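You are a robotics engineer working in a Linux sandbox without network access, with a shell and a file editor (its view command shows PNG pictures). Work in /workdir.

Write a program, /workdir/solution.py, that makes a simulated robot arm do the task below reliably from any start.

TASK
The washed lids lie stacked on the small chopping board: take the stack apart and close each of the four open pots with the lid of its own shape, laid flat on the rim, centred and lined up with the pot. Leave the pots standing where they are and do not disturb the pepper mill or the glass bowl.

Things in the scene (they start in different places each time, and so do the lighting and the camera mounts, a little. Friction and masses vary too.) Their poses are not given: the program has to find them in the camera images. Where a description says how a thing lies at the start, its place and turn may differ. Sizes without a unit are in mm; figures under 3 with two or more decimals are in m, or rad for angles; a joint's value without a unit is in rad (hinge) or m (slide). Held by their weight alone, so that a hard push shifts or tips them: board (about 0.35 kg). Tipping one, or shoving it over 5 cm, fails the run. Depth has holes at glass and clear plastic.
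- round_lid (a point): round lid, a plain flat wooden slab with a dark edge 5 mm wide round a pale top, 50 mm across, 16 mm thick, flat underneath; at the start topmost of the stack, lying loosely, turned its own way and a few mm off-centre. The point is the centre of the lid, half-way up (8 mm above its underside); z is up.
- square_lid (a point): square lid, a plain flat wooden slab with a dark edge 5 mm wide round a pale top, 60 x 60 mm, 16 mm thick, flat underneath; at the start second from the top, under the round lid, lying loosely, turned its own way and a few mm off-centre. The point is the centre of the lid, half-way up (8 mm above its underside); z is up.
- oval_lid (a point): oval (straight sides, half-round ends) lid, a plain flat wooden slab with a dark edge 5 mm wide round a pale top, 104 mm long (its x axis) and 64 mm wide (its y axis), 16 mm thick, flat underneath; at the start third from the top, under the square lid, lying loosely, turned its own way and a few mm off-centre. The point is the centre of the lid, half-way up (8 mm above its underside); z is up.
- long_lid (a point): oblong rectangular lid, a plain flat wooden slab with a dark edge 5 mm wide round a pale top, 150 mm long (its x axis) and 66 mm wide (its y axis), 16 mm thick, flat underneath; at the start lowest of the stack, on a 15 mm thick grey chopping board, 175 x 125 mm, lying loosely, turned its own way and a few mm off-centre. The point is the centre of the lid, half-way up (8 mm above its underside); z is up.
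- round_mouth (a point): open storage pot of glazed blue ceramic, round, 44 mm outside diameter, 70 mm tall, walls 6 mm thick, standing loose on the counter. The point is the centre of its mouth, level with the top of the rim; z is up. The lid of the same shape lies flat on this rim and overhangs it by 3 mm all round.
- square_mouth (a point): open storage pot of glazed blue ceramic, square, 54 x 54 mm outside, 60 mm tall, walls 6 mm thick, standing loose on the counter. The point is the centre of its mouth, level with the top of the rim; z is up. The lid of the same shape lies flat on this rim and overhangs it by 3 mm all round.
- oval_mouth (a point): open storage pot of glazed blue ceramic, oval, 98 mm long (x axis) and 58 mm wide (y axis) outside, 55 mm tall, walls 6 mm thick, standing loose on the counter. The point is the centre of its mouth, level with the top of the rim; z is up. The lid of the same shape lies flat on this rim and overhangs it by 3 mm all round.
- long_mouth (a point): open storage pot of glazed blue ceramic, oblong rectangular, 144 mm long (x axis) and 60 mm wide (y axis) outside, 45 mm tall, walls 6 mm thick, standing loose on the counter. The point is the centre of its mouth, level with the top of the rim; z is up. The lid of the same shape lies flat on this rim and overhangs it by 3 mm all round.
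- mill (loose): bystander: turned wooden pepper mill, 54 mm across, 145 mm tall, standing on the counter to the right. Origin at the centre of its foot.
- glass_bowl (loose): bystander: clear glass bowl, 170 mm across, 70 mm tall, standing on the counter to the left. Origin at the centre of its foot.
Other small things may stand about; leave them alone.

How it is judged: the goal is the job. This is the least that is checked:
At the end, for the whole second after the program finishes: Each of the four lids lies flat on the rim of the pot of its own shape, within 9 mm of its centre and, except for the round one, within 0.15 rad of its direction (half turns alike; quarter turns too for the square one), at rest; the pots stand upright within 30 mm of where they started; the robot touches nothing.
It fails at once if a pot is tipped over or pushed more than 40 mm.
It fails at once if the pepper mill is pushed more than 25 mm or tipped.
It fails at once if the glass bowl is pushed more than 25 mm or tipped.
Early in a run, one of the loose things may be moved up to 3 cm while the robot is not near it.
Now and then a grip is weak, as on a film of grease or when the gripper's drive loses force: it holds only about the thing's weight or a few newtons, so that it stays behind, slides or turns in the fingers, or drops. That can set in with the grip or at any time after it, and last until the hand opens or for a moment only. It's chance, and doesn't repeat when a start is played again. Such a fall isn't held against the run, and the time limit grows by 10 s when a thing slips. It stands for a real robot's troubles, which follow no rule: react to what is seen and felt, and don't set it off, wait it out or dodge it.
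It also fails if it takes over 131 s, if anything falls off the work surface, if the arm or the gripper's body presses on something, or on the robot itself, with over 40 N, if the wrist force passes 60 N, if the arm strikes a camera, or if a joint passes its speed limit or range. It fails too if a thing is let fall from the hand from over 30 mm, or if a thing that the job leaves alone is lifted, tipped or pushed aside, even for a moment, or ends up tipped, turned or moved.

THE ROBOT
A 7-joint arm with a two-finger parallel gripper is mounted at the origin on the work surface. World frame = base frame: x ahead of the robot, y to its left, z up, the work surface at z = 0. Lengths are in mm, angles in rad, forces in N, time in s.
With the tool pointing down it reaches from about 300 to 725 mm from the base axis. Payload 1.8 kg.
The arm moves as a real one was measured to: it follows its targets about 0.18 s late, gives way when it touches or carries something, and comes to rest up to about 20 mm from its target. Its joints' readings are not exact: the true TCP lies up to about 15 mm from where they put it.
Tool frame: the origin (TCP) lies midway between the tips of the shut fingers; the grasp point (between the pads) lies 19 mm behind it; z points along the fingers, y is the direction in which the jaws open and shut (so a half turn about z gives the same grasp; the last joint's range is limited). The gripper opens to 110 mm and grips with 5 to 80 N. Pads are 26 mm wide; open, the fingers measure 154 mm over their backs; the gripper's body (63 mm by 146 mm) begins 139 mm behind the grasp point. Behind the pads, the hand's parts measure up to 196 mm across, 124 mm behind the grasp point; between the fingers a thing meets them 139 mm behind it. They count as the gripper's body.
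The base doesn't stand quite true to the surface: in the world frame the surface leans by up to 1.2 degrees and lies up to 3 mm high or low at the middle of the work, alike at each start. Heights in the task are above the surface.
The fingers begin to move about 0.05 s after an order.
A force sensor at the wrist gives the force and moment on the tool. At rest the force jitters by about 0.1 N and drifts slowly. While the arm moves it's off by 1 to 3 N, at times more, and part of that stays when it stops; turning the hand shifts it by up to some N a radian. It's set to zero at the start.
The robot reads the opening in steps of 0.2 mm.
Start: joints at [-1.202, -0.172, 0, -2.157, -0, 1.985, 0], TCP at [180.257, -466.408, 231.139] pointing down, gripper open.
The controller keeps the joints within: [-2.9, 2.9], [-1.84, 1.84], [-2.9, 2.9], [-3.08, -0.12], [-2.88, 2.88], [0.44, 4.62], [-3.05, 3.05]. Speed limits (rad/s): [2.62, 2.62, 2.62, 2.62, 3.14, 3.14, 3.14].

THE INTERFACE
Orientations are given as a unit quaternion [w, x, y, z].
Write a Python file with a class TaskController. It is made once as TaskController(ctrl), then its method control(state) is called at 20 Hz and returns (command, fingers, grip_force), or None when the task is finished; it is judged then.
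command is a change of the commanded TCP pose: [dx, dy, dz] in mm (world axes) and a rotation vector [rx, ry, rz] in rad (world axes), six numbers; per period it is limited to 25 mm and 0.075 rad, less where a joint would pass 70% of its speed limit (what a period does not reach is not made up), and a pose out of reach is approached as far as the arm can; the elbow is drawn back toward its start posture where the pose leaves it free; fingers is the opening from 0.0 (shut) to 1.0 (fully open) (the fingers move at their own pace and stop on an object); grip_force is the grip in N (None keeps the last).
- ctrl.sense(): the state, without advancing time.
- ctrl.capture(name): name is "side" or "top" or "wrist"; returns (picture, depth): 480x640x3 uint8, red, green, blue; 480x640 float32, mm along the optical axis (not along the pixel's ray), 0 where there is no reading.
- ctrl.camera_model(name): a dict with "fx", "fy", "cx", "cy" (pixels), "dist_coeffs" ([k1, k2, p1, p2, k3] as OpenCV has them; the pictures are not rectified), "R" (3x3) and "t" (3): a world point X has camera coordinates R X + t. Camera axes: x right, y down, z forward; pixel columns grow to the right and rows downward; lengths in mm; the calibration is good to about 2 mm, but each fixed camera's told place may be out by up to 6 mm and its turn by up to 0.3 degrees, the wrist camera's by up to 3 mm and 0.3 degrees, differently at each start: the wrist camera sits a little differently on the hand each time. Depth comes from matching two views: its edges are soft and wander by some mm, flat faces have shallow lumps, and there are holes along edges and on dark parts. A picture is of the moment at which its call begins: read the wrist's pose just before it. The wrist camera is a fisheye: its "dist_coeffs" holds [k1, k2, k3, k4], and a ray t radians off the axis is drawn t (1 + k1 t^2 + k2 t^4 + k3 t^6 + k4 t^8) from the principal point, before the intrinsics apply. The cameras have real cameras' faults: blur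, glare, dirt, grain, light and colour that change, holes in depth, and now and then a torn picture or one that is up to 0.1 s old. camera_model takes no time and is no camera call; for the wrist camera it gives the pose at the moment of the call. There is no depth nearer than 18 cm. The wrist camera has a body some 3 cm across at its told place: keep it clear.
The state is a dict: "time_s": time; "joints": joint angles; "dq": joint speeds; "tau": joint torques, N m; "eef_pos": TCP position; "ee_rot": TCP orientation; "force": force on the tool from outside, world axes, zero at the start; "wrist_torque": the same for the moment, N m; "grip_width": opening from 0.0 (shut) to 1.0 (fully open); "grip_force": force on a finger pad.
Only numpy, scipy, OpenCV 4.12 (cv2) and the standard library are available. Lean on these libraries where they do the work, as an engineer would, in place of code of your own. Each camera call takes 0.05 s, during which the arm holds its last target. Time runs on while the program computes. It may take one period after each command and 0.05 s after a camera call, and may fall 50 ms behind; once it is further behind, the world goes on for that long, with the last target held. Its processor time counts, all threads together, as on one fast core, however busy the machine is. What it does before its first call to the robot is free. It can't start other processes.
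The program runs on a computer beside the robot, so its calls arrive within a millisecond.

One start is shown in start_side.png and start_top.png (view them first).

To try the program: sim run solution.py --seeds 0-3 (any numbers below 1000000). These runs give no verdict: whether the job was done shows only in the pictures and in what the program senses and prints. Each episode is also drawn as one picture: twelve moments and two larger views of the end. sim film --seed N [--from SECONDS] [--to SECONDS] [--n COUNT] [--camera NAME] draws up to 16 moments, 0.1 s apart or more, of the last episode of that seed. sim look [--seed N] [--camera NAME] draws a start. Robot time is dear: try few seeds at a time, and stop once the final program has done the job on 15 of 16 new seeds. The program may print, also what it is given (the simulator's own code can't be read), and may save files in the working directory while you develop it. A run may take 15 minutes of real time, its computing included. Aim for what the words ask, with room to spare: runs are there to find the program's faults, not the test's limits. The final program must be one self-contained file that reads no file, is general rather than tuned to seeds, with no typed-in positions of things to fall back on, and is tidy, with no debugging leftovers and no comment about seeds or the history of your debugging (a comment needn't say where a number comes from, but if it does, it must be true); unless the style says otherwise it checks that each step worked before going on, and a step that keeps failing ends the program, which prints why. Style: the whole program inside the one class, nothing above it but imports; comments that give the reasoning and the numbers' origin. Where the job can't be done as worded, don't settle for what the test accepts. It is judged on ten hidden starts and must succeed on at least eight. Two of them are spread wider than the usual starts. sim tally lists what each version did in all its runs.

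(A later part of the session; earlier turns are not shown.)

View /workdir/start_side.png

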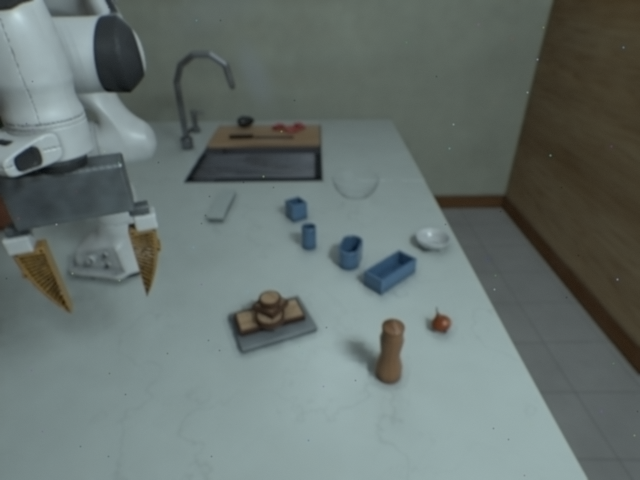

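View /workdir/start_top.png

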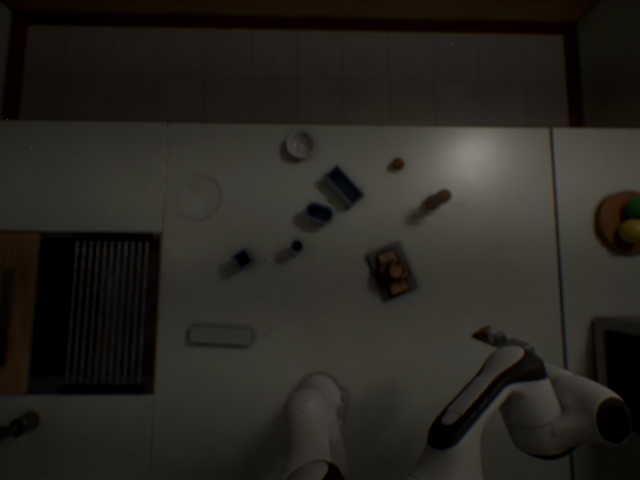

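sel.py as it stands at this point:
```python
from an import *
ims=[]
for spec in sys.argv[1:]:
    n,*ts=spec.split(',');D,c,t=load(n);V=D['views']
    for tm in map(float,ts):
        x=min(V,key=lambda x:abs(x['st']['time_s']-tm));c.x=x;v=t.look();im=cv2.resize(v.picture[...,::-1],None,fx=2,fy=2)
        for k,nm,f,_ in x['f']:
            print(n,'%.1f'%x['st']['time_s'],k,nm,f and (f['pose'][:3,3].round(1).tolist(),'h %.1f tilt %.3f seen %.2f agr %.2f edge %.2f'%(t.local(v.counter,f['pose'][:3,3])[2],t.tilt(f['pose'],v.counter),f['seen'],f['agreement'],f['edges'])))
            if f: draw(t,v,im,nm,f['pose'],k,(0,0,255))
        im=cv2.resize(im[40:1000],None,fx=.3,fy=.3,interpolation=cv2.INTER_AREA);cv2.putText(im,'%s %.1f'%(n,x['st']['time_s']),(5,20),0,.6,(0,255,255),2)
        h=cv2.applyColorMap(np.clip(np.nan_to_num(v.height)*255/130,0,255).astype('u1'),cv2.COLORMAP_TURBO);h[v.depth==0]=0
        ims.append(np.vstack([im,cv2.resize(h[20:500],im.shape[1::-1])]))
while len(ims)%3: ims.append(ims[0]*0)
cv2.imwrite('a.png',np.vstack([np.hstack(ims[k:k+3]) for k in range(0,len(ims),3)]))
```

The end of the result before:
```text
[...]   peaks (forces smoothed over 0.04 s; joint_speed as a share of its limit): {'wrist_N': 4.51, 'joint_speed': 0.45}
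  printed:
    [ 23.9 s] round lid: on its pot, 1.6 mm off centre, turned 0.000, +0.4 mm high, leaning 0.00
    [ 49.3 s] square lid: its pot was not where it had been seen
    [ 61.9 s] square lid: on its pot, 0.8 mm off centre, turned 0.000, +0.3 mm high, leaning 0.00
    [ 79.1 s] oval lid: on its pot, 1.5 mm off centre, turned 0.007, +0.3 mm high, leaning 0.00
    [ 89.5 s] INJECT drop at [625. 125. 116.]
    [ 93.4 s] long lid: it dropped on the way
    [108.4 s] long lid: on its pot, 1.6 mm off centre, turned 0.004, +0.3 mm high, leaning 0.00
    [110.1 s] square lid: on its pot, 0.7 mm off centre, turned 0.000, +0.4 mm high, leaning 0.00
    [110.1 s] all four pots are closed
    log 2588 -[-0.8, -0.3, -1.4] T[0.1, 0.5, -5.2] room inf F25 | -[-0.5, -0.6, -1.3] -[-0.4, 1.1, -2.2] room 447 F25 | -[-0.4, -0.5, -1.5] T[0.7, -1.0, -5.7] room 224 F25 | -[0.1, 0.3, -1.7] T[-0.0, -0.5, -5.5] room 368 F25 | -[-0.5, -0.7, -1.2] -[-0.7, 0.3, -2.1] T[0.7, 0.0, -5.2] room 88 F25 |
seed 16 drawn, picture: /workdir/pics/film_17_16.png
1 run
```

```bash
cd /workdir; python3 sel.py 9986,61,89.9,102.5 2588,93.3,96,108.3
```

View /workdir/a.png

```bash
cd /workdir; cat solution.py; awk 'length>100' solution.py | wc -l
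```

```text
9986 61.1 lid oval ([475.5, -3.4, 17.4], 'h 16.3 tilt 0.000 seen 1.00 agr 0.94 edge 0.71')
9986 89.9 lid long ([319.1, -107.4, 18.6], 'h 16.2 tilt 0.000 seen 1.00 agr 0.93 edge 0.72')
9986 102.4 lid long ([405.9, -254.0, 65.5], 'h 61.3 tilt 0.000 seen 0.83 agr 0.94 edge 0.70')
2588 93.2 lid long ([565.2, 89.5, 30.2], 'h 25.9 tilt 0.119 seen 0.96 agr 0.91 edge 0.72')
2588 95.5 lid long ([563.2, 93.5, 29.9], 'h 25.9 tilt 0.120 seen 0.92 agr 0.91 edge 0.73')
2588 108.4 lid long ([433.8, 9.0, 65.8], 'h 61.3 tilt 0.000 seen 0.83 agr 0.92 edge 0.72')
```

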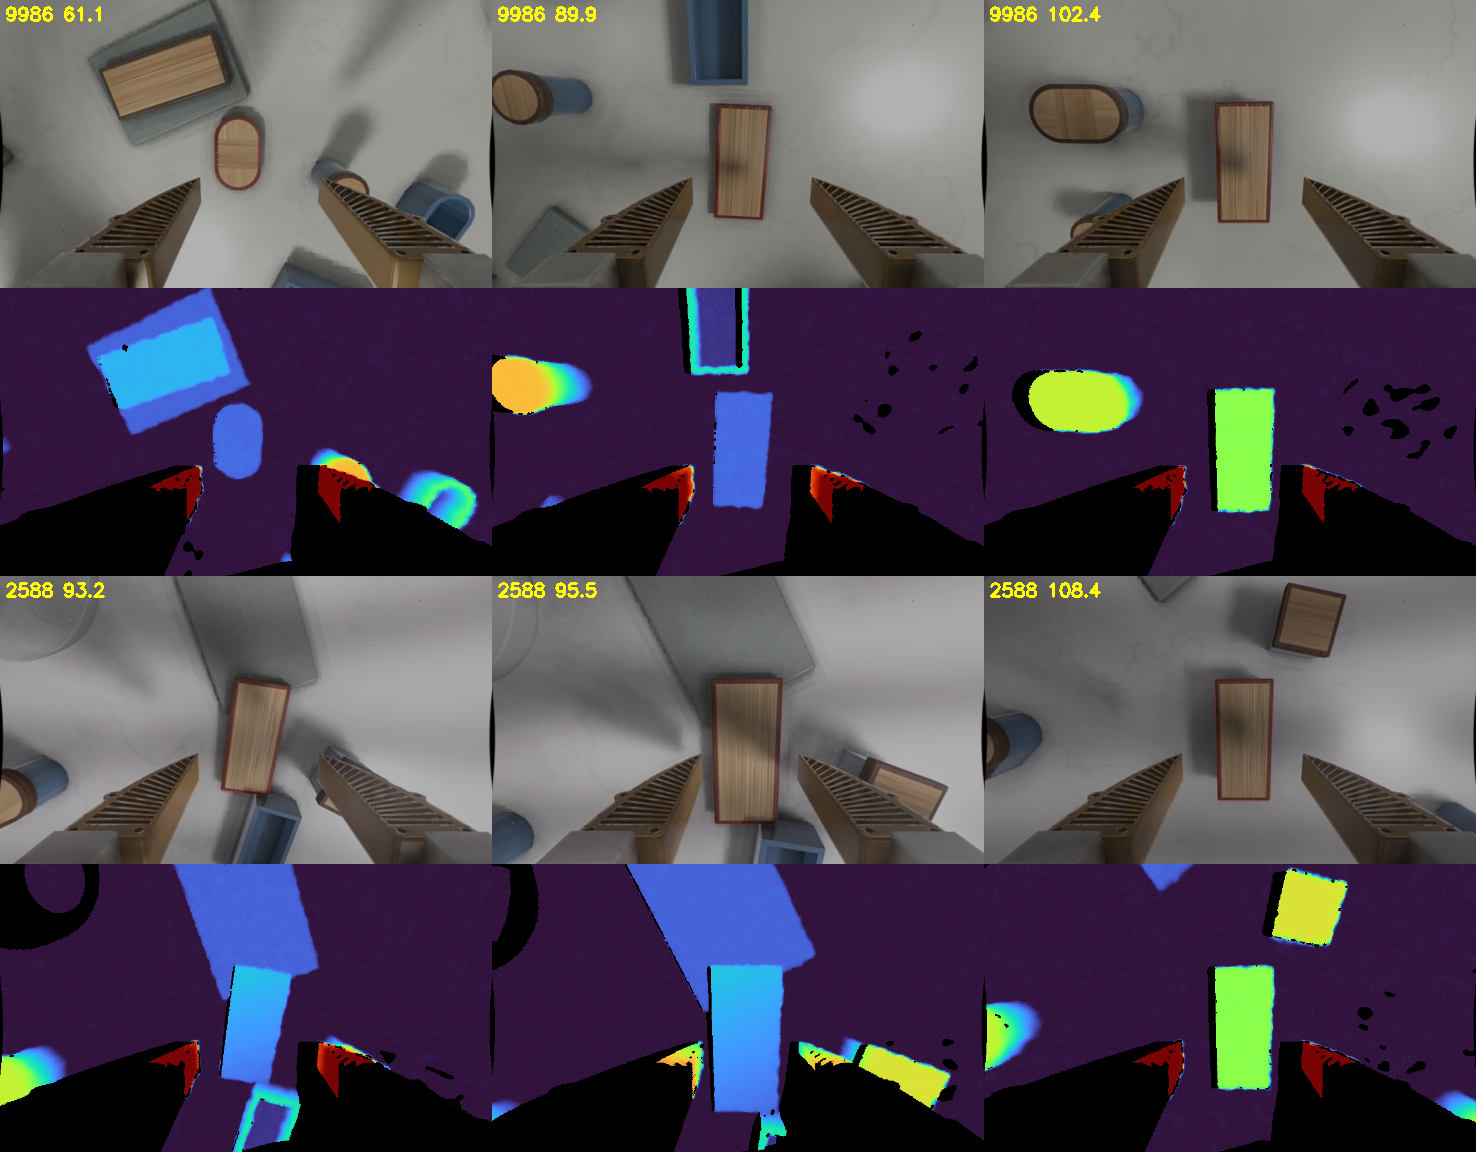

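```text
from collections import deque
from types import SimpleNamespace

import cv2
import numpy as np
from scipy.spatial.transform import Rotation


class TaskController:
    """Takes the stack of lids apart and lays each lid on the pot of its shape.

    The joint readings put the hand up to 15 mm wrong, so every target is measured with the
    wrist camera from close by, where that error is common to target and hand and drops out.
    Things are found by their outline in the depth picture (the glaze mirrors the room, so
    colour is no guide) and then pinned down on the edges of the colour picture.

    Poses are 4x4 matrices in the frame of the joint readings, in mm. The pose of a lid is the
    centre of its top face, that of a pot the centre of its mouth; x is the long axis, z is up.
    The job is a generator that yields one command per period.
    """

    # From the task, in the order of the stack: the lid's length, width and corner radius, the
    # height of its pot, and the turn after which it looks the same (0: any turn).
    SHAPES = {
        "round": SimpleNamespace(length=50, width=50, corner=25, rim=70, period=0.0),
        "square": SimpleNamespace(length=60, width=60, corner=0, rim=60, period=np.pi / 2),
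        "oval": SimpleNamespace(length=104, width=64, corner=32, rim=55, period=np.pi),
        "long": SimpleNamespace(length=150, width=66, corner=0, rim=45, period=np.pi),
    }
    THICKNESS, BORDER, OVERHANG, WALL, BOARD = 16.0, 5.0, 3.0, 6.0, 15.0  # from the task
    BOWL_HEIGHT = 70.0  # the glass gives no depth, so it is taken to stand everywhere
    FULL_OPENING, PERIOD = 110.0, 0.05

    BITE = 12.5       # fingertips this far below a lid's top stay 3.5 mm off what it lies on
    PLAY = 11.0       # gap between each pad and the lid on the way down
    GRIP = 25.0       # N; many times the weight of a wooden lid, which is 1 N at most
    FEEBLE = 8.0      # N; a pad force under this is not trusted to carry a lid
    CLEARANCE = 30.0  # over obstacles: twice the error of the joint readings
    TRIES = 5         # grips per lid
    CELL = 2.0        # mm per cell when matching outlines in depth
    DOWN = np.diag([1.0, -1.0, -1.0, 1.0])  # a tool pointing down, in a frame with z up

    # The arm's links up to the flange (modified Denavit-Hartenberg: a, d, quarter turns of
    # alpha). They are a Franka arm's and reproduce the reported TCP from the reported joints.
    LINKS = ((0, 333, 0), (0, 0, -1), (0, 316, 1), (82.5, 0, 1), (-82.5, 384, -1), (0, 0, 1),
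             (88, 107, 1))
    # A model that reproduces logged moves to about 1 mm: springs at the flange (N/m, N m/rad)
    # and in the joints (N m/rad) pull the arm to its target against dry friction (N m).
    FLANGE_SPRING = np.diag([400.0, 400, 400, 15, 15, 15])
    JOINT_SPRING = np.diag([40.0, 30, 50, 25, 35, 25, 10])
    FRICTION = np.array([0.6, 1.1, 0.6, 1.0, 0.6, 0.55, 0.5])

    def __init__(self, ctrl):
        cv2.setNumThreads(1)
        self.ctrl = ctrl
        self.rng = np.random.default_rng(0)
        self.templates = {(name, kind): self.make_templates(shape, kind)
                          for name, shape in self.SHAPES.items() for kind in ("lid", "pot")}
        # The fisheye is redrawn as a pinhole picture, large enough to keep its field of view,
        # so that any plane in the scene can be viewed square-on by a homography.
        model = ctrl.camera_model("wrist")
        lens = np.array([[model["fx"], 0, model["cx"]], [0, model["fy"], model["cy"]], [0, 0, 1]])
        size = (820, 580)
        self.K = lens.copy()
        self.K[:2, 2] = np.divide(size, 2)
        self.unfish = cv2.fisheye.initUndistortRectifyMap(
            lens, np.asarray(model["dist_coeffs"], float), np.eye(3), self.K, size, cv2.CV_32FC1)
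        pixels = np.dstack([*np.meshgrid(*map(np.arange, size)), np.ones(size[::-1])])
        self.rays = (pixels @ np.linalg.inv(self.K).T).astype(np.float32)

        self.state = ctrl.sense()
        self.trail = deque([self.tool()] * 10, maxlen=10)  # the last reference poses
        self.integral, self.trim = np.zeros((2, 6))
        self.opening = self.FULL_OPENING
        self.held = None                    # shape of the lid in the hand
        self.gripped_at = None              # the tool's pose when it took that lid
        self.obstacles = np.zeros((0, 3))   # x, y and height above the counter
        self.ground = 0.0                   # z of the counter under the hand, as last seen
        self.pots = {}
        self.job = self.run()

    def control(self, state):
        self.state = state
        try:
            return next(self.job, None)
        except RuntimeError as reason:
            self.say(f"stopped: {reason}")
            return None

    def say(self, text):
        print(f"[{self.state['time_s']:5.1f} s] {text}")

    # ---------------------------------------------------------------- geometry

    @staticmethod
    def shift(x=0.0, y=0.0, z=0.0, yaw=0.0):
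        pose = np.eye(4)
        pose[:3, :3] = Rotation.from_euler("z", yaw).as_matrix()
        pose[:3, 3] = x, y, z
        return pose

    @staticmethod
    def frame(origin, normal, heading=(1.0, 0.0, 0.0)):
        """The pose at origin with z along normal and x as near to heading as can be."""
        pose = np.eye(4)
        y = np.cross(normal, heading)
        y /= np.linalg.norm(y)
        pose[:3] = np.column_stack([np.cross(y, normal), y, normal, origin])
        return pose

    @staticmethod
    def local(pose, points):
        return (points - pose[:3, 3]) @ pose[:3, :3]

    @staticmethod
    def yaw(pose):
        return np.arctan2(pose[1, 0], pose[0, 0])

    @staticmethod
    def wrap(angle, period=2 * np.pi):
        return (angle + period / 2) % period - period / 2 if period else 0.0

    @staticmethod
    def difference(goal, start):
        """The move from start to goal as a command: translation and rotation vector."""
        turn = Rotation.from_matrix(goal[:3, :3] @ start[:3, :3].T)
        return np.r_[goal[:3, 3] - start[:3, 3], turn.as_rotvec()]

    @staticmethod
    def tilt(pose, other):
        return np.arccos(np.clip(pose[:3, 2] @ other[:3, 2], -1, 1))

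    @staticmethod
    def outline_distance(shape, x, y):
        """Signed distance from a lid's outline, negative inside."""
        dx = np.abs(x) - shape.length / 2 + shape.corner
        dy = np.abs(y) - shape.width / 2 + shape.corner
        return (np.hypot(np.maximum(dx, 0), np.maximum(dy, 0))
                + np.minimum(np.maximum(dx, dy), 0) - shape.corner)

    @staticmethod
    def outline_points(shape, inset):
        """Points about 2.5 mm apart on a lid's outline drawn in by inset, and their normals."""
        radius = max(shape.corner - inset, 0)
        half = np.array([shape.length, shape.width]) / 2 - inset - radius
        corners = half * [[1, 1], [-1, 1], [-1, -1], [1, -1]]
        points, normals = [], []
        for i, corner in enumerate(corners):
            angles = np.linspace(i, i + 1, int(radius * np.pi / 5) + 2) * np.pi / 2
            arc = np.c_[np.cos(angles), np.sin(angles)]
            side = corners[(i + 1) % 4] - corner
            along = np.linspace(0, 1, int(np.linalg.norm(side) / 2.5) + 2)[1:-1, None]
            points += [corner + radius * arc[1:-1], corner + radius * arc[-1] + along * side]
            normals += [arc[1:-1], np.tile(arc[-1], (len(along), 1))]
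        return np.vstack(points), np.vstack(normals)

    def fit_plane(self, points, tolerance):
        """The frame of the plane that most of the points lie on (RANSAC, then least squares)."""
        points = points[::max(1, len(points) // 3000)].astype(float)
        a, b, c = points[self.rng.integers(len(points), size=(3, 60))]
        normals = np.cross(b - a, c - a)
        normals /= np.linalg.norm(normals, axis=1, keepdims=True) + 1e-9
        near = np.abs(points @ normals.T - np.sum(a * normals, axis=1)) < tolerance
        inliers = near[:, np.argmax(near.sum(axis=0) * normals.any(axis=1))]
        for _ in range(2):
            centre = points[inliers].mean(axis=0)
            normal = np.linalg.eigh(np.cov(points[inliers].T))[1][:, 0]
            inliers = np.abs((points - centre) @ normal) < tolerance
        return self.frame(centre, normal * np.copysign(1, normal[2]))

    # ---------------------------------------------------------------- seeing

    def look(self):
        """A wrist picture with its points in space and their heights above the counter."""
        self.state = self.ctrl.sense()
        tool, model = self.tool(), self.ctrl.camera_model("wrist")
        picture, depth = self.ctrl.capture("wrist")
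        depth = np.where(depth > 0, depth, cv2.medianBlur(depth, 5))  # fills pinholes only
        depth = cv2.remap(depth, *self.unfish, cv2.INTER_NEAREST)
        R, t = np.asarray(model["R"], float), np.asarray(model["t"], float)
        points = cv2.transform(self.rays * depth[..., None], np.c_[R.T, -R.T @ t])
        # The joint errors tilt and lift the counter differently in every pose of the arm.
        low = (depth > 0) & (np.abs(points[..., 2]) < 50)
        if np.count_nonzero(low) < 5000:
            raise RuntimeError("the wrist camera does not see the counter")
        counter = self.fit_plane(points[::3, ::3][low[::3, ::3]], 2.5)
        self.ground = tool[2, 3] - self.local(counter, tool[:3, 3])[2]
        view = SimpleNamespace(
            picture=cv2.remap(picture, *self.unfish, cv2.INTER_LINEAR), depth=depth, points=points,
            projection=self.K @ np.c_[R, t], tool=tool, counter=counter)
        view.height = self.heights(view, counter)
        return view

    @staticmethod
    def heights(view, plane):
        """Per pixel, the height above a plane; NaN where there is no depth."""
        height = cv2.transform(view.points, np.linalg.inv(plane)[2:3])
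        height[view.depth == 0] = np.nan
        return height

    def note_obstacles(self, view):
        """Renews the map of what stands on the counter, wherever the view shows it."""
        x, y, z = cv2.split(cv2.transform(view.points, np.linalg.inv(view.tool)[:3]))
        hand = (view.depth > 0) & (np.abs(x) < 90) & (np.abs(y) < 100) & (z < 22)
        # The depth smears out round the hand and the lid in it.
        shown = (view.depth > 0) & (cv2.dilate(hand.astype(np.uint8), np.ones((25, 25), np.uint8)) == 0)
        # Old points stay only if they are hidden or out of the picture.
        u, v, depth = view.projection @ np.c_[self.obstacle_points(view), np.ones(len(self.obstacles))].T
        u, v = np.clip([u / depth, v / depth], 0, [[x.shape[1] - 1], [x.shape[0] - 1]]).astype(int)
        old = self.obstacles[~shown[v, u] | (view.depth[v, u] < depth - 10)]
        solid = shown & (cv2.medianBlur(np.nan_to_num(view.height), 5) > 10) & (view.height < 250)
        new = np.c_[view.points[::3, ::3, :2][solid[::3, ::3]], view.height[::3, ::3][solid[::3, ::3]]]
        self.obstacles = np.unique(np.vstack([old, 4 * np.round(new / 4)]), axis=0)  # 4 mm cubes

    def obstacle_points(self, view):
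        """The map as points in space, standing on the counter as the view has it."""
        points = self.obstacles.copy()
        points[:, 2] += points[:, 2] - self.local(view.counter, points)[:, 2]
        return points

    @staticmethod
    def square_on(view, image, plane, reach, cell, blank, flags=cv2.INTER_NEAREST):
        """The image redrawn on a plane: x to the right, y downward, reach cells either way."""
        grid = np.array([[cell, 0, -cell * reach], [0, cell, -cell * reach], [0, 0, 0], [0, 0, 1]])
        return cv2.warpPerspective(image, view.projection @ plane @ grid, (2 * reach + 1,) * 2,
                                   flags=flags | cv2.WARP_INVERSE_MAP, borderValue=blank)

    def make_templates(self, shape, kind):
        """Per turn, weights that are positive on the top face and negative beside it.

        A few mm are left out along each edge, because depth edges wander by that much.
        """
        reach = int((np.hypot(shape.length, shape.width) / 2 + 9) / self.CELL)
        y, x = np.mgrid[-reach:reach + 1, -reach:reach + 1] * self.CELL
        templates = []
        for turn in np.arange(0, max(shape.period, 0.01), np.pi / 40):
            c, s = np.cos(turn), np.sin(turn)
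            d = self.outline_distance(shape, c * x + s * y, c * y - s * x)
            if kind == "lid":
                parts = [(0.35, (d > -7) & (d < -1)), (0.15, d <= -7), (-0.5, (d > 1) & (d < 7))]
            else:
                d += self.OVERHANG
                parts = [(0.5, (d > -self.WALL) & (d < 0)), (-0.25, d < -self.WALL - 3),
                         (-0.25, (d > 3) & (d < 9))]
            templates.append((turn, sum(w * m / m.sum() for w, m in parts).astype(np.float32)))
        return templates

    def match(self, view, name, kind, plane, radius):
        """The best place for an outline in a plane, within radius of the plane's origin.

        Returns its pose, the share of it that was seen and how well that part agrees (-1 to 1).
        """
        templates = self.templates[name, kind]
        size, slack = len(templates[0][1]), int(radius / self.CELL)
        height = self.square_on(view, self.heights(view, plane), plane, slack + size // 2,
                                self.CELL, np.nan)
        # Half a lid's thickness parts the face from its surroundings. What is 40 mm above the
        # plane is taken to hide it, and like a hole in the depth it counts neither way.
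        evidence = np.where(height < 40, np.clip((8 - np.abs(height)) / 2, -1, 1), 0)
        evidence = evidence.astype(np.float32)
        peaks = [cv2.minMaxLoc(cv2.matchTemplate(evidence, t, cv2.TM_CCORR)) for _, t in templates]
        best = int(np.argmax([peak[1] for peak in peaks]))
        (turn, template), (_, score, _, (col, row)) = templates[best], peaks[best]
        seen = np.abs(template)[height[row:row + size, col:col + size] < 40].sum()
        pose = plane @ self.shift((col - slack) * self.CELL, (row - slack) * self.CELL, yaw=turn)
        return SimpleNamespace(pose=pose, seen=seen, agreement=score / max(seen, 1e-6), score=score)

    def refine(self, view, name, kind, pose):
        """Slides an outline by a few mm onto the edges of the colour picture.

        Returns the new pose and the mean strength of the edges there (up to 1).
        """
        shape, cell = self.SHAPES[name], 0.5
        reach = int((shape.length / 2 + 20) / cell)
        picture = self.square_on(view, view.picture, pose, reach, cell, 0, cv2.INTER_LINEAR)
        # On a logarithmic scale an edge is as strong in shadow as in the light.
        picture = cv2.GaussianBlur(np.log(picture.astype(np.float32) + 10), (0, 0), 1.2)
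        slopes = [cv2.Sobel(picture, -1, *order, scale=1 / (8 * cell)) for order in ((1, 0), (0, 1))]
        hidden = self.square_on(view, self.heights(view, pose), pose, reach, cell, np.inf) > 25
        hidden = cv2.dilate(hidden.astype(np.uint8), np.ones((17, 17), np.uint8))
< truncated lines 281-518 >
... _ in range(round(1.5 / self.PERIOD)):
            yield self.command(self.trail[-1])
            gaps.append(self.gap())
            if len(gaps) == 4 and np.ptp(gaps) < 0.5:
                return

    def release(self, shape):
        """Opens the fingers a little, so as to stay clear of the neighbours, and backs out."""
        self.held = None
        yield from self.set_fingers(shape.width + self.PLAY)
        yield from self.move(self.trail[-1] @ self.shift(z=-25))

    # ---------------------------------------------------------------- choosing a grip

    def best_turn(self, view, shape, pose, grip):
        """Of the turns that leave a lid's pose the same, the best one for the hand, and its cost.

        grip is the tool's pose relative to the lid. Room for the fingers comes first, then
        the range of the last joint, then a short swing.
        """
        points = self.obstacle_points(view)
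        x, y, _ = self.local(pose, points).T
        points = points[(np.hypot(x, y) < 160) & (self.outline_distance(shape, x, y) > 8)]
        now = self.yaw(self.trail[-1])
        options = []
        for turn in np.arange(0, 2 * np.pi - 0.01, shape.period or np.pi / 12):
            lid = pose @ self.shift(yaw=turn)
            tool = lid @ grip
            swing = self.wrap(self.yaw(tool) - now)
            # The last joint is at mid range when the tool's x axis points away from the base.
            twist = abs(now + swing - np.arctan2(tool[1, 3], tool[0, 3]))
            cramped = max(0.0, 15 - self.finger_room(points, shape, tool))
            options.append((lid, 0.5 * cramped + 20 * max(0, twist - 2) + 0.4 * twist + abs(swing)))
        return min(options, key=lambda option: option[1])

    def finger_room(self, points, shape, tool):
        """The least distance from the points to fingers opened for a shape; negative if inside."""
        x, y, z = self.local(tool, points).T
        # A finger is 26 mm wide and thickens by about 1 in 3 from its tip, up to the 43 mm
        # that the task gives for the parts it is mounted on.
        outer = shape.width / 2 + self.PLAY + np.clip(3 - z / 3, 3, 43)
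        distance = np.sort(np.maximum(np.abs(x) - 13, np.abs(y) - outer)[z < -2])
        return distance[3] if len(distance) > 3 else np.inf  # a few stray points do not count

    def choose_grip(self, view, name, lid):
        """The lid's pose, turned to suit the hand, and the tool's pose relative to it.

        The grip is at the middle, where the weight cannot turn the lid, unless the fingers
        lack room there, where the lid lies or at its pot.
        """
        shape = self.SHAPES[name]
        seat = self.pots[name] @ self.shift(z=self.THICKNESS)
        options = []
        for along in np.linspace(-1, 1, 7) * (shape.length - shape.width) / 2:
            grip = self.shift(x=along, z=-self.BITE) @ self.DOWN
            turned, cost = self.best_turn(view, shape, lid, grip)
            cost += self.best_turn(view, shape, seat, grip)[1] + 0.1 * abs(along)
            options.append((cost, turned, grip))
        return min(options, key=lambda option: option[0])[1:]

    # ---------------------------------------------------------------- the job

    def sweeps(self):
        """Two rows of views that each cover the arm's reach in front of the base.

        The second lies between the views of the first, for what the fingers or a glare hid.
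        """
        # Leaning out by 0.2 rad brings the far edge of the reach into the picture.
        outward = np.sin(0.2), 0, -np.cos(0.2)
        return [[self.shift(yaw=bearing) @ self.frame(place, outward) for bearing in bearings]
                for place, bearings in (((400, 0, 350), (-0.5, 0.0, 0.5)),
                                        ((380, 0, 300), (0.75, 0.25, -0.25, -0.75)))]

    def survey(self, wanted):
        """Looks over the counter for the named pots or the "stack"; returns their poses."""
        top, top_lid = self.BOARD + len(self.SHAPES) * self.THICKNESS, next(iter(self.SHAPES))
        best = {}
        for sweep in self.sweeps():
            for pose in sweep:
                yield from self.travel(pose, self.FULL_OPENING)
                yield from self.settle()
                view = self.look()
                self.note_obstacles(view)
                centre = pose[:3, 3] + 150 * pose[:3, 0]
                for name in wanted:
                    # Rims look ragged from afar, so the best match counts and the bar is low.
                    found = (self.find_lid(view, top_lid, centre, 400, (top - 9, top + 9))
                             if name == "stack" else self.find_pot(view, name, centre, 260, 0.5))
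                    if found and (name not in best or found.score > best[name].score):
                        best[name] = found
            missing = [name for name in wanted if name not in best or best[name].score < 0.45]
            if not missing:
                return {name: found.pose for name, found in best.items()}
        raise RuntimeError(f"could not find: {', '.join(missing)}")

    def hover(self, point, yaw=None):
        """A pose clear of everything from which the camera looks straight down at a point."""
        if yaw is None:
            bearing = np.arctan2(point[1], point[0])
            yaw = bearing + np.clip(self.yaw(self.trail[-1]) - bearing, -1.5, 1.5)
        pose = self.shift(*point, yaw) @ self.DOWN
        pose[2, 3] = max(point[2] + 60, self.safe_height(pose, pose))
        return pose

    def locate(self, name, pose):
        """Finds a lid from a pose above where it should be, or else anywhere in reach."""
        wide = [p for sweep in self.sweeps()
                for p in sorted(sweep, key=lambda p: np.linalg.norm((p - pose)[:2, 3]))]
        stops = deque([(pose, 220)] + [(p, 600) for p in wide])
        while stops:
            pose, radius = stops.popleft()
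            yield from self.travel(pose, self.FULL_OPENING)
            yield from self.settle()
            view, lid = yield from self.observe(lambda v: self.find_lid(v, name, pose[:3, 3], radius))
            self.note_obstacles(view)
            if lid is None:
                continue
            if not 280 < np.hypot(*lid[:2, 3]) < 770:
                raise RuntimeError(f"the {name} lid lies out of reach")
            close = self.hover(lid[:3, 3])
            if np.linalg.norm((close - pose)[:3, 3]) < 50 or radius < 100:
                return view, lid
            stops.appendleft((close, 90))
        raise RuntimeError(f"the {name} lid is nowhere to be seen lying flat enough to pick up")

    def pick(self, name, view, lid):
        """Grips a lid across its width and lifts it. Returns what went wrong, if anything."""
        shape = self.SHAPES[name]
        lid, grip = self.choose_grip(view, name, lid)
        above = self.shift(z=self.BITE + 14) @ grip
        yield from self.travel(lid @ above, shape.width + 2 * self.PLAY)
        yield from self.settle()
        # Measured again from just above the lid, the way that is left is too short to err in.
        view, found = yield from self.observe(lambda v: self.find_lid(v, name, lid[:3, 3], 90))
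        if found is not None:
            lid = self.turned_like(found, lid, shape)
            yield from self.move(lid @ above)
        if (yield from self.settle(2.0)) > 6:
            return "the hand cannot get over it"
        if (yield from self.feel_down(lid @ grip, 30, 4.0)):
            short = -self.local(lid @ grip, self.tool()[:3, 3])[2]
            yield from self.move(self.trail[-1] @ self.shift(z=-2 if short < 4 else -25))
            if short >= 4:
                return "a finger met something on the way down"
        yield from self.settle(2.0, patience=0.6)
        yield from self.set_fingers(0.0)
        # The pads give under the grip, by up to about 6 mm on the round lid.
        gap, force = self.gap(), self.state["grip_force"]
        if not -10 < gap - shape.width < 3 or force < self.FEEBLE:
            yield from self.release(shape)
            return f"the fingers shut to {gap:.0f} mm with {force:.0f} N"
        self.held, self.gripped_at = shape, self.trail[-1]
        yield from self.move(self.shift(z=30) @ self.trail[-1])
        yield from self.wait(0.15)
        if self.lost():
            return "it stayed behind"
        if self.state["grip_force"] < self.FEEBLE:
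            yield from self.set_down(shape)
            return "the grip went weak"
        return None

    def set_down(self, shape):
        """Lowers a lid onto the place it was taken from and lets go, unless it falls first."""
        if not self.lost():
            yield from self.feel_down(self.gripped_at, 40, 8.0)
        if not self.lost():
            yield from self.release(shape)

    def put_back(self, shape):
        """Returns a lid to where it was taken, allowing for its hanging down from the fingers."""
        yield from self.travel(self.shift(z=shape.length / 2 + 10) @ self.gripped_at, extra=shape.length / 2)
        yield from self.settle()
        yield from self.set_down(shape)

    def read_grip(self, name):
        """The tool's pose relative to the held lid, or None unless the lid sits well enough."""
        _, lid = yield from self.observe(lambda v: self.find_held(v, name))
        if lid is None or self.tilt(lid, self.DOWN) > 0.5:
            return None
        return np.linalg.inv(self.turned_like(lid, self.DOWN, self.SHAPES[name]))

    def place(self, name, view):
        """Lays the held lid on its pot. Returns what went wrong, if anything."""
        shape = self.SHAPES[name]
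        seat = self.shift(z=self.THICKNESS)
        grip = yield from self.read_grip(name)
        if grip is None:
            yield from self.put_back(shape)
            return "it does not sit right in the fingers"
        # An end of a lid that has turned in the fingers hangs lower than the rest.
        dip = shape.length / 2 * np.sin(self.tilt(grip, self.DOWN))
        goal, _ = self.best_turn(view, shape, self.pots[name] @ seat, grip)
        # The camera sits ahead of the fingers: stop short of the pot, so that it sees past the
        # lid, but keep the pot's far end within the 160 mm that it sees ahead of the TCP.
        short = min(shape.length + 10, 160 - shape.length / 2)
        for _ in range(3):
            lookout = goal @ self.shift(x=-short, z=40) @ grip
            lookout[2, 3] = max(lookout[2, 3], self.safe_height(lookout, goal))
            yield from self.travel(lookout, extra=dip)
            yield from self.settle()
            if self.lost():
                return "it dropped on the way"
            view, pot = yield from self.observe(lambda v: self.find_pot(v, name, goal[:3, 3], 60))
            self.note_obstacles(view)
            if pot is None:
                yield from self.put_back(shape)
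                back = self.trail[-1][:3, 3]
                self.pots.update((yield from self.survey([name])))
                yield from self.travel(self.hover(back))
                return "its pot was not where it had been seen"
            self.pots[name] = self.turned_like(self.as_reached(view, pot), goal, shape)
            before, (goal, _) = goal, self.best_turn(view, shape, self.pots[name] @ seat, grip)
            # The camera's own error cancels only if the hand keeps its turn from here on, and
            # a pot that is far from where it was expected may be partly out of the picture.
            change = self.difference(goal, before)
            if np.linalg.norm(change[:3]) < 20 and abs(change[5]) < 0.3:
                break

        over = goal @ self.shift(z=12)
        high = over @ grip
        high[2, 3] = self.trail[-1][2, 3]
        yield from self.move(high)
        yield from self.settle()
        grip = None if self.lost() else (yield from self.read_grip(name))  # it may have slid
        if grip is not None:
            yield from self.move(over @ grip)
            off = yield from self.settle(1.2)
        if self.lost():
            return "it dropped over the pot"
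        if grip is None or off > 5:
            yield from self.put_back(shape)
            return "it turned in the fingers" if grip is None else "the hand cannot get over the pot"
        yield from self.feel_down(goal @ self.shift(z=-5) @ grip, 13, 2.5)
        yield from self.release(shape)
        return None

    def misfit(self, name, view, lid):
        """Whether a lid is off its pot by more than about half of what is allowed, and the figures."""
        shape = self.SHAPES[name]
        on_pot = np.linalg.inv(self.pots[name]) @ self.as_reached(view, lid)
        off, turn = np.hypot(*on_pot[:2, 3]), abs(self.wrap(self.yaw(on_pot), shape.period))
        rise = self.local(view.counter, lid[:3, 3])[2] - shape.rim - self.THICKNESS
        lean = self.tilt(lid, view.counter)
        return (off > 5 or turn > 0.08 or abs(rise) > 3 or lean > 0.06,
                f"{off:.1f} mm off centre, turned {turn:.3f}, {rise:+.1f} mm high, leaning {lean:.2f}")

    def close_pot(self, name, pose):
        """Looks from a pose for a lid and moves it until it is seen to lie right on its pot.

        Returns the places where it ended up otherwise, having dropped or been put back.
        """
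        strays, problem = [], None
        for attempt in range(self.TRIES + 1):
            view, lid = yield from self.locate(name, pose)
            wrong, figures = self.misfit(name, view, lid)
            if not wrong:
                self.say(f"{name} lid: on its pot, {figures}")
                return strays
            if attempt:
                self.say(f"{name} lid: {problem or figures}")
                strays += [pose[:2, 3], lid[:2, 3]]
            if attempt == self.TRIES:
                raise RuntimeError(f"the {name} lid is not on its pot after {self.TRIES} tries")
            problem = (yield from self.pick(name, view, lid)) or (yield from self.place(name, view))
            self.held = None
            tool = self.tool()
            pose = self.hover([*tool[:2, 3], self.ground + self.BOWL_HEIGHT], self.yaw(self.trail[-1]))

    def run(self):
        self.pots = yield from self.survey(["stack", *self.SHAPES])
        top = self.pots.pop("stack")[:3, 3]
        closed, doubtful = [], set()
        for level, name in enumerate(self.SHAPES):
            strays = yield from self.close_pot(name, self.hover(top - [0, 0, level * self.THICKNESS]))
            # A falling lid may have knocked another off its pot.
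            doubtful |= {other for other in closed for stray in strays
                         if np.linalg.norm(self.pots[other][:2, 3] - stray) < 130}
            closed.append(name)
        for name in sorted(doubtful):
            pot = self.pots[name]
            yield from self.close_pot(name, self.hover(pot[:3, 3] + [0, 0, self.THICKNESS], self.yaw(pot)))
        self.say("all four pots are closed")
15
```

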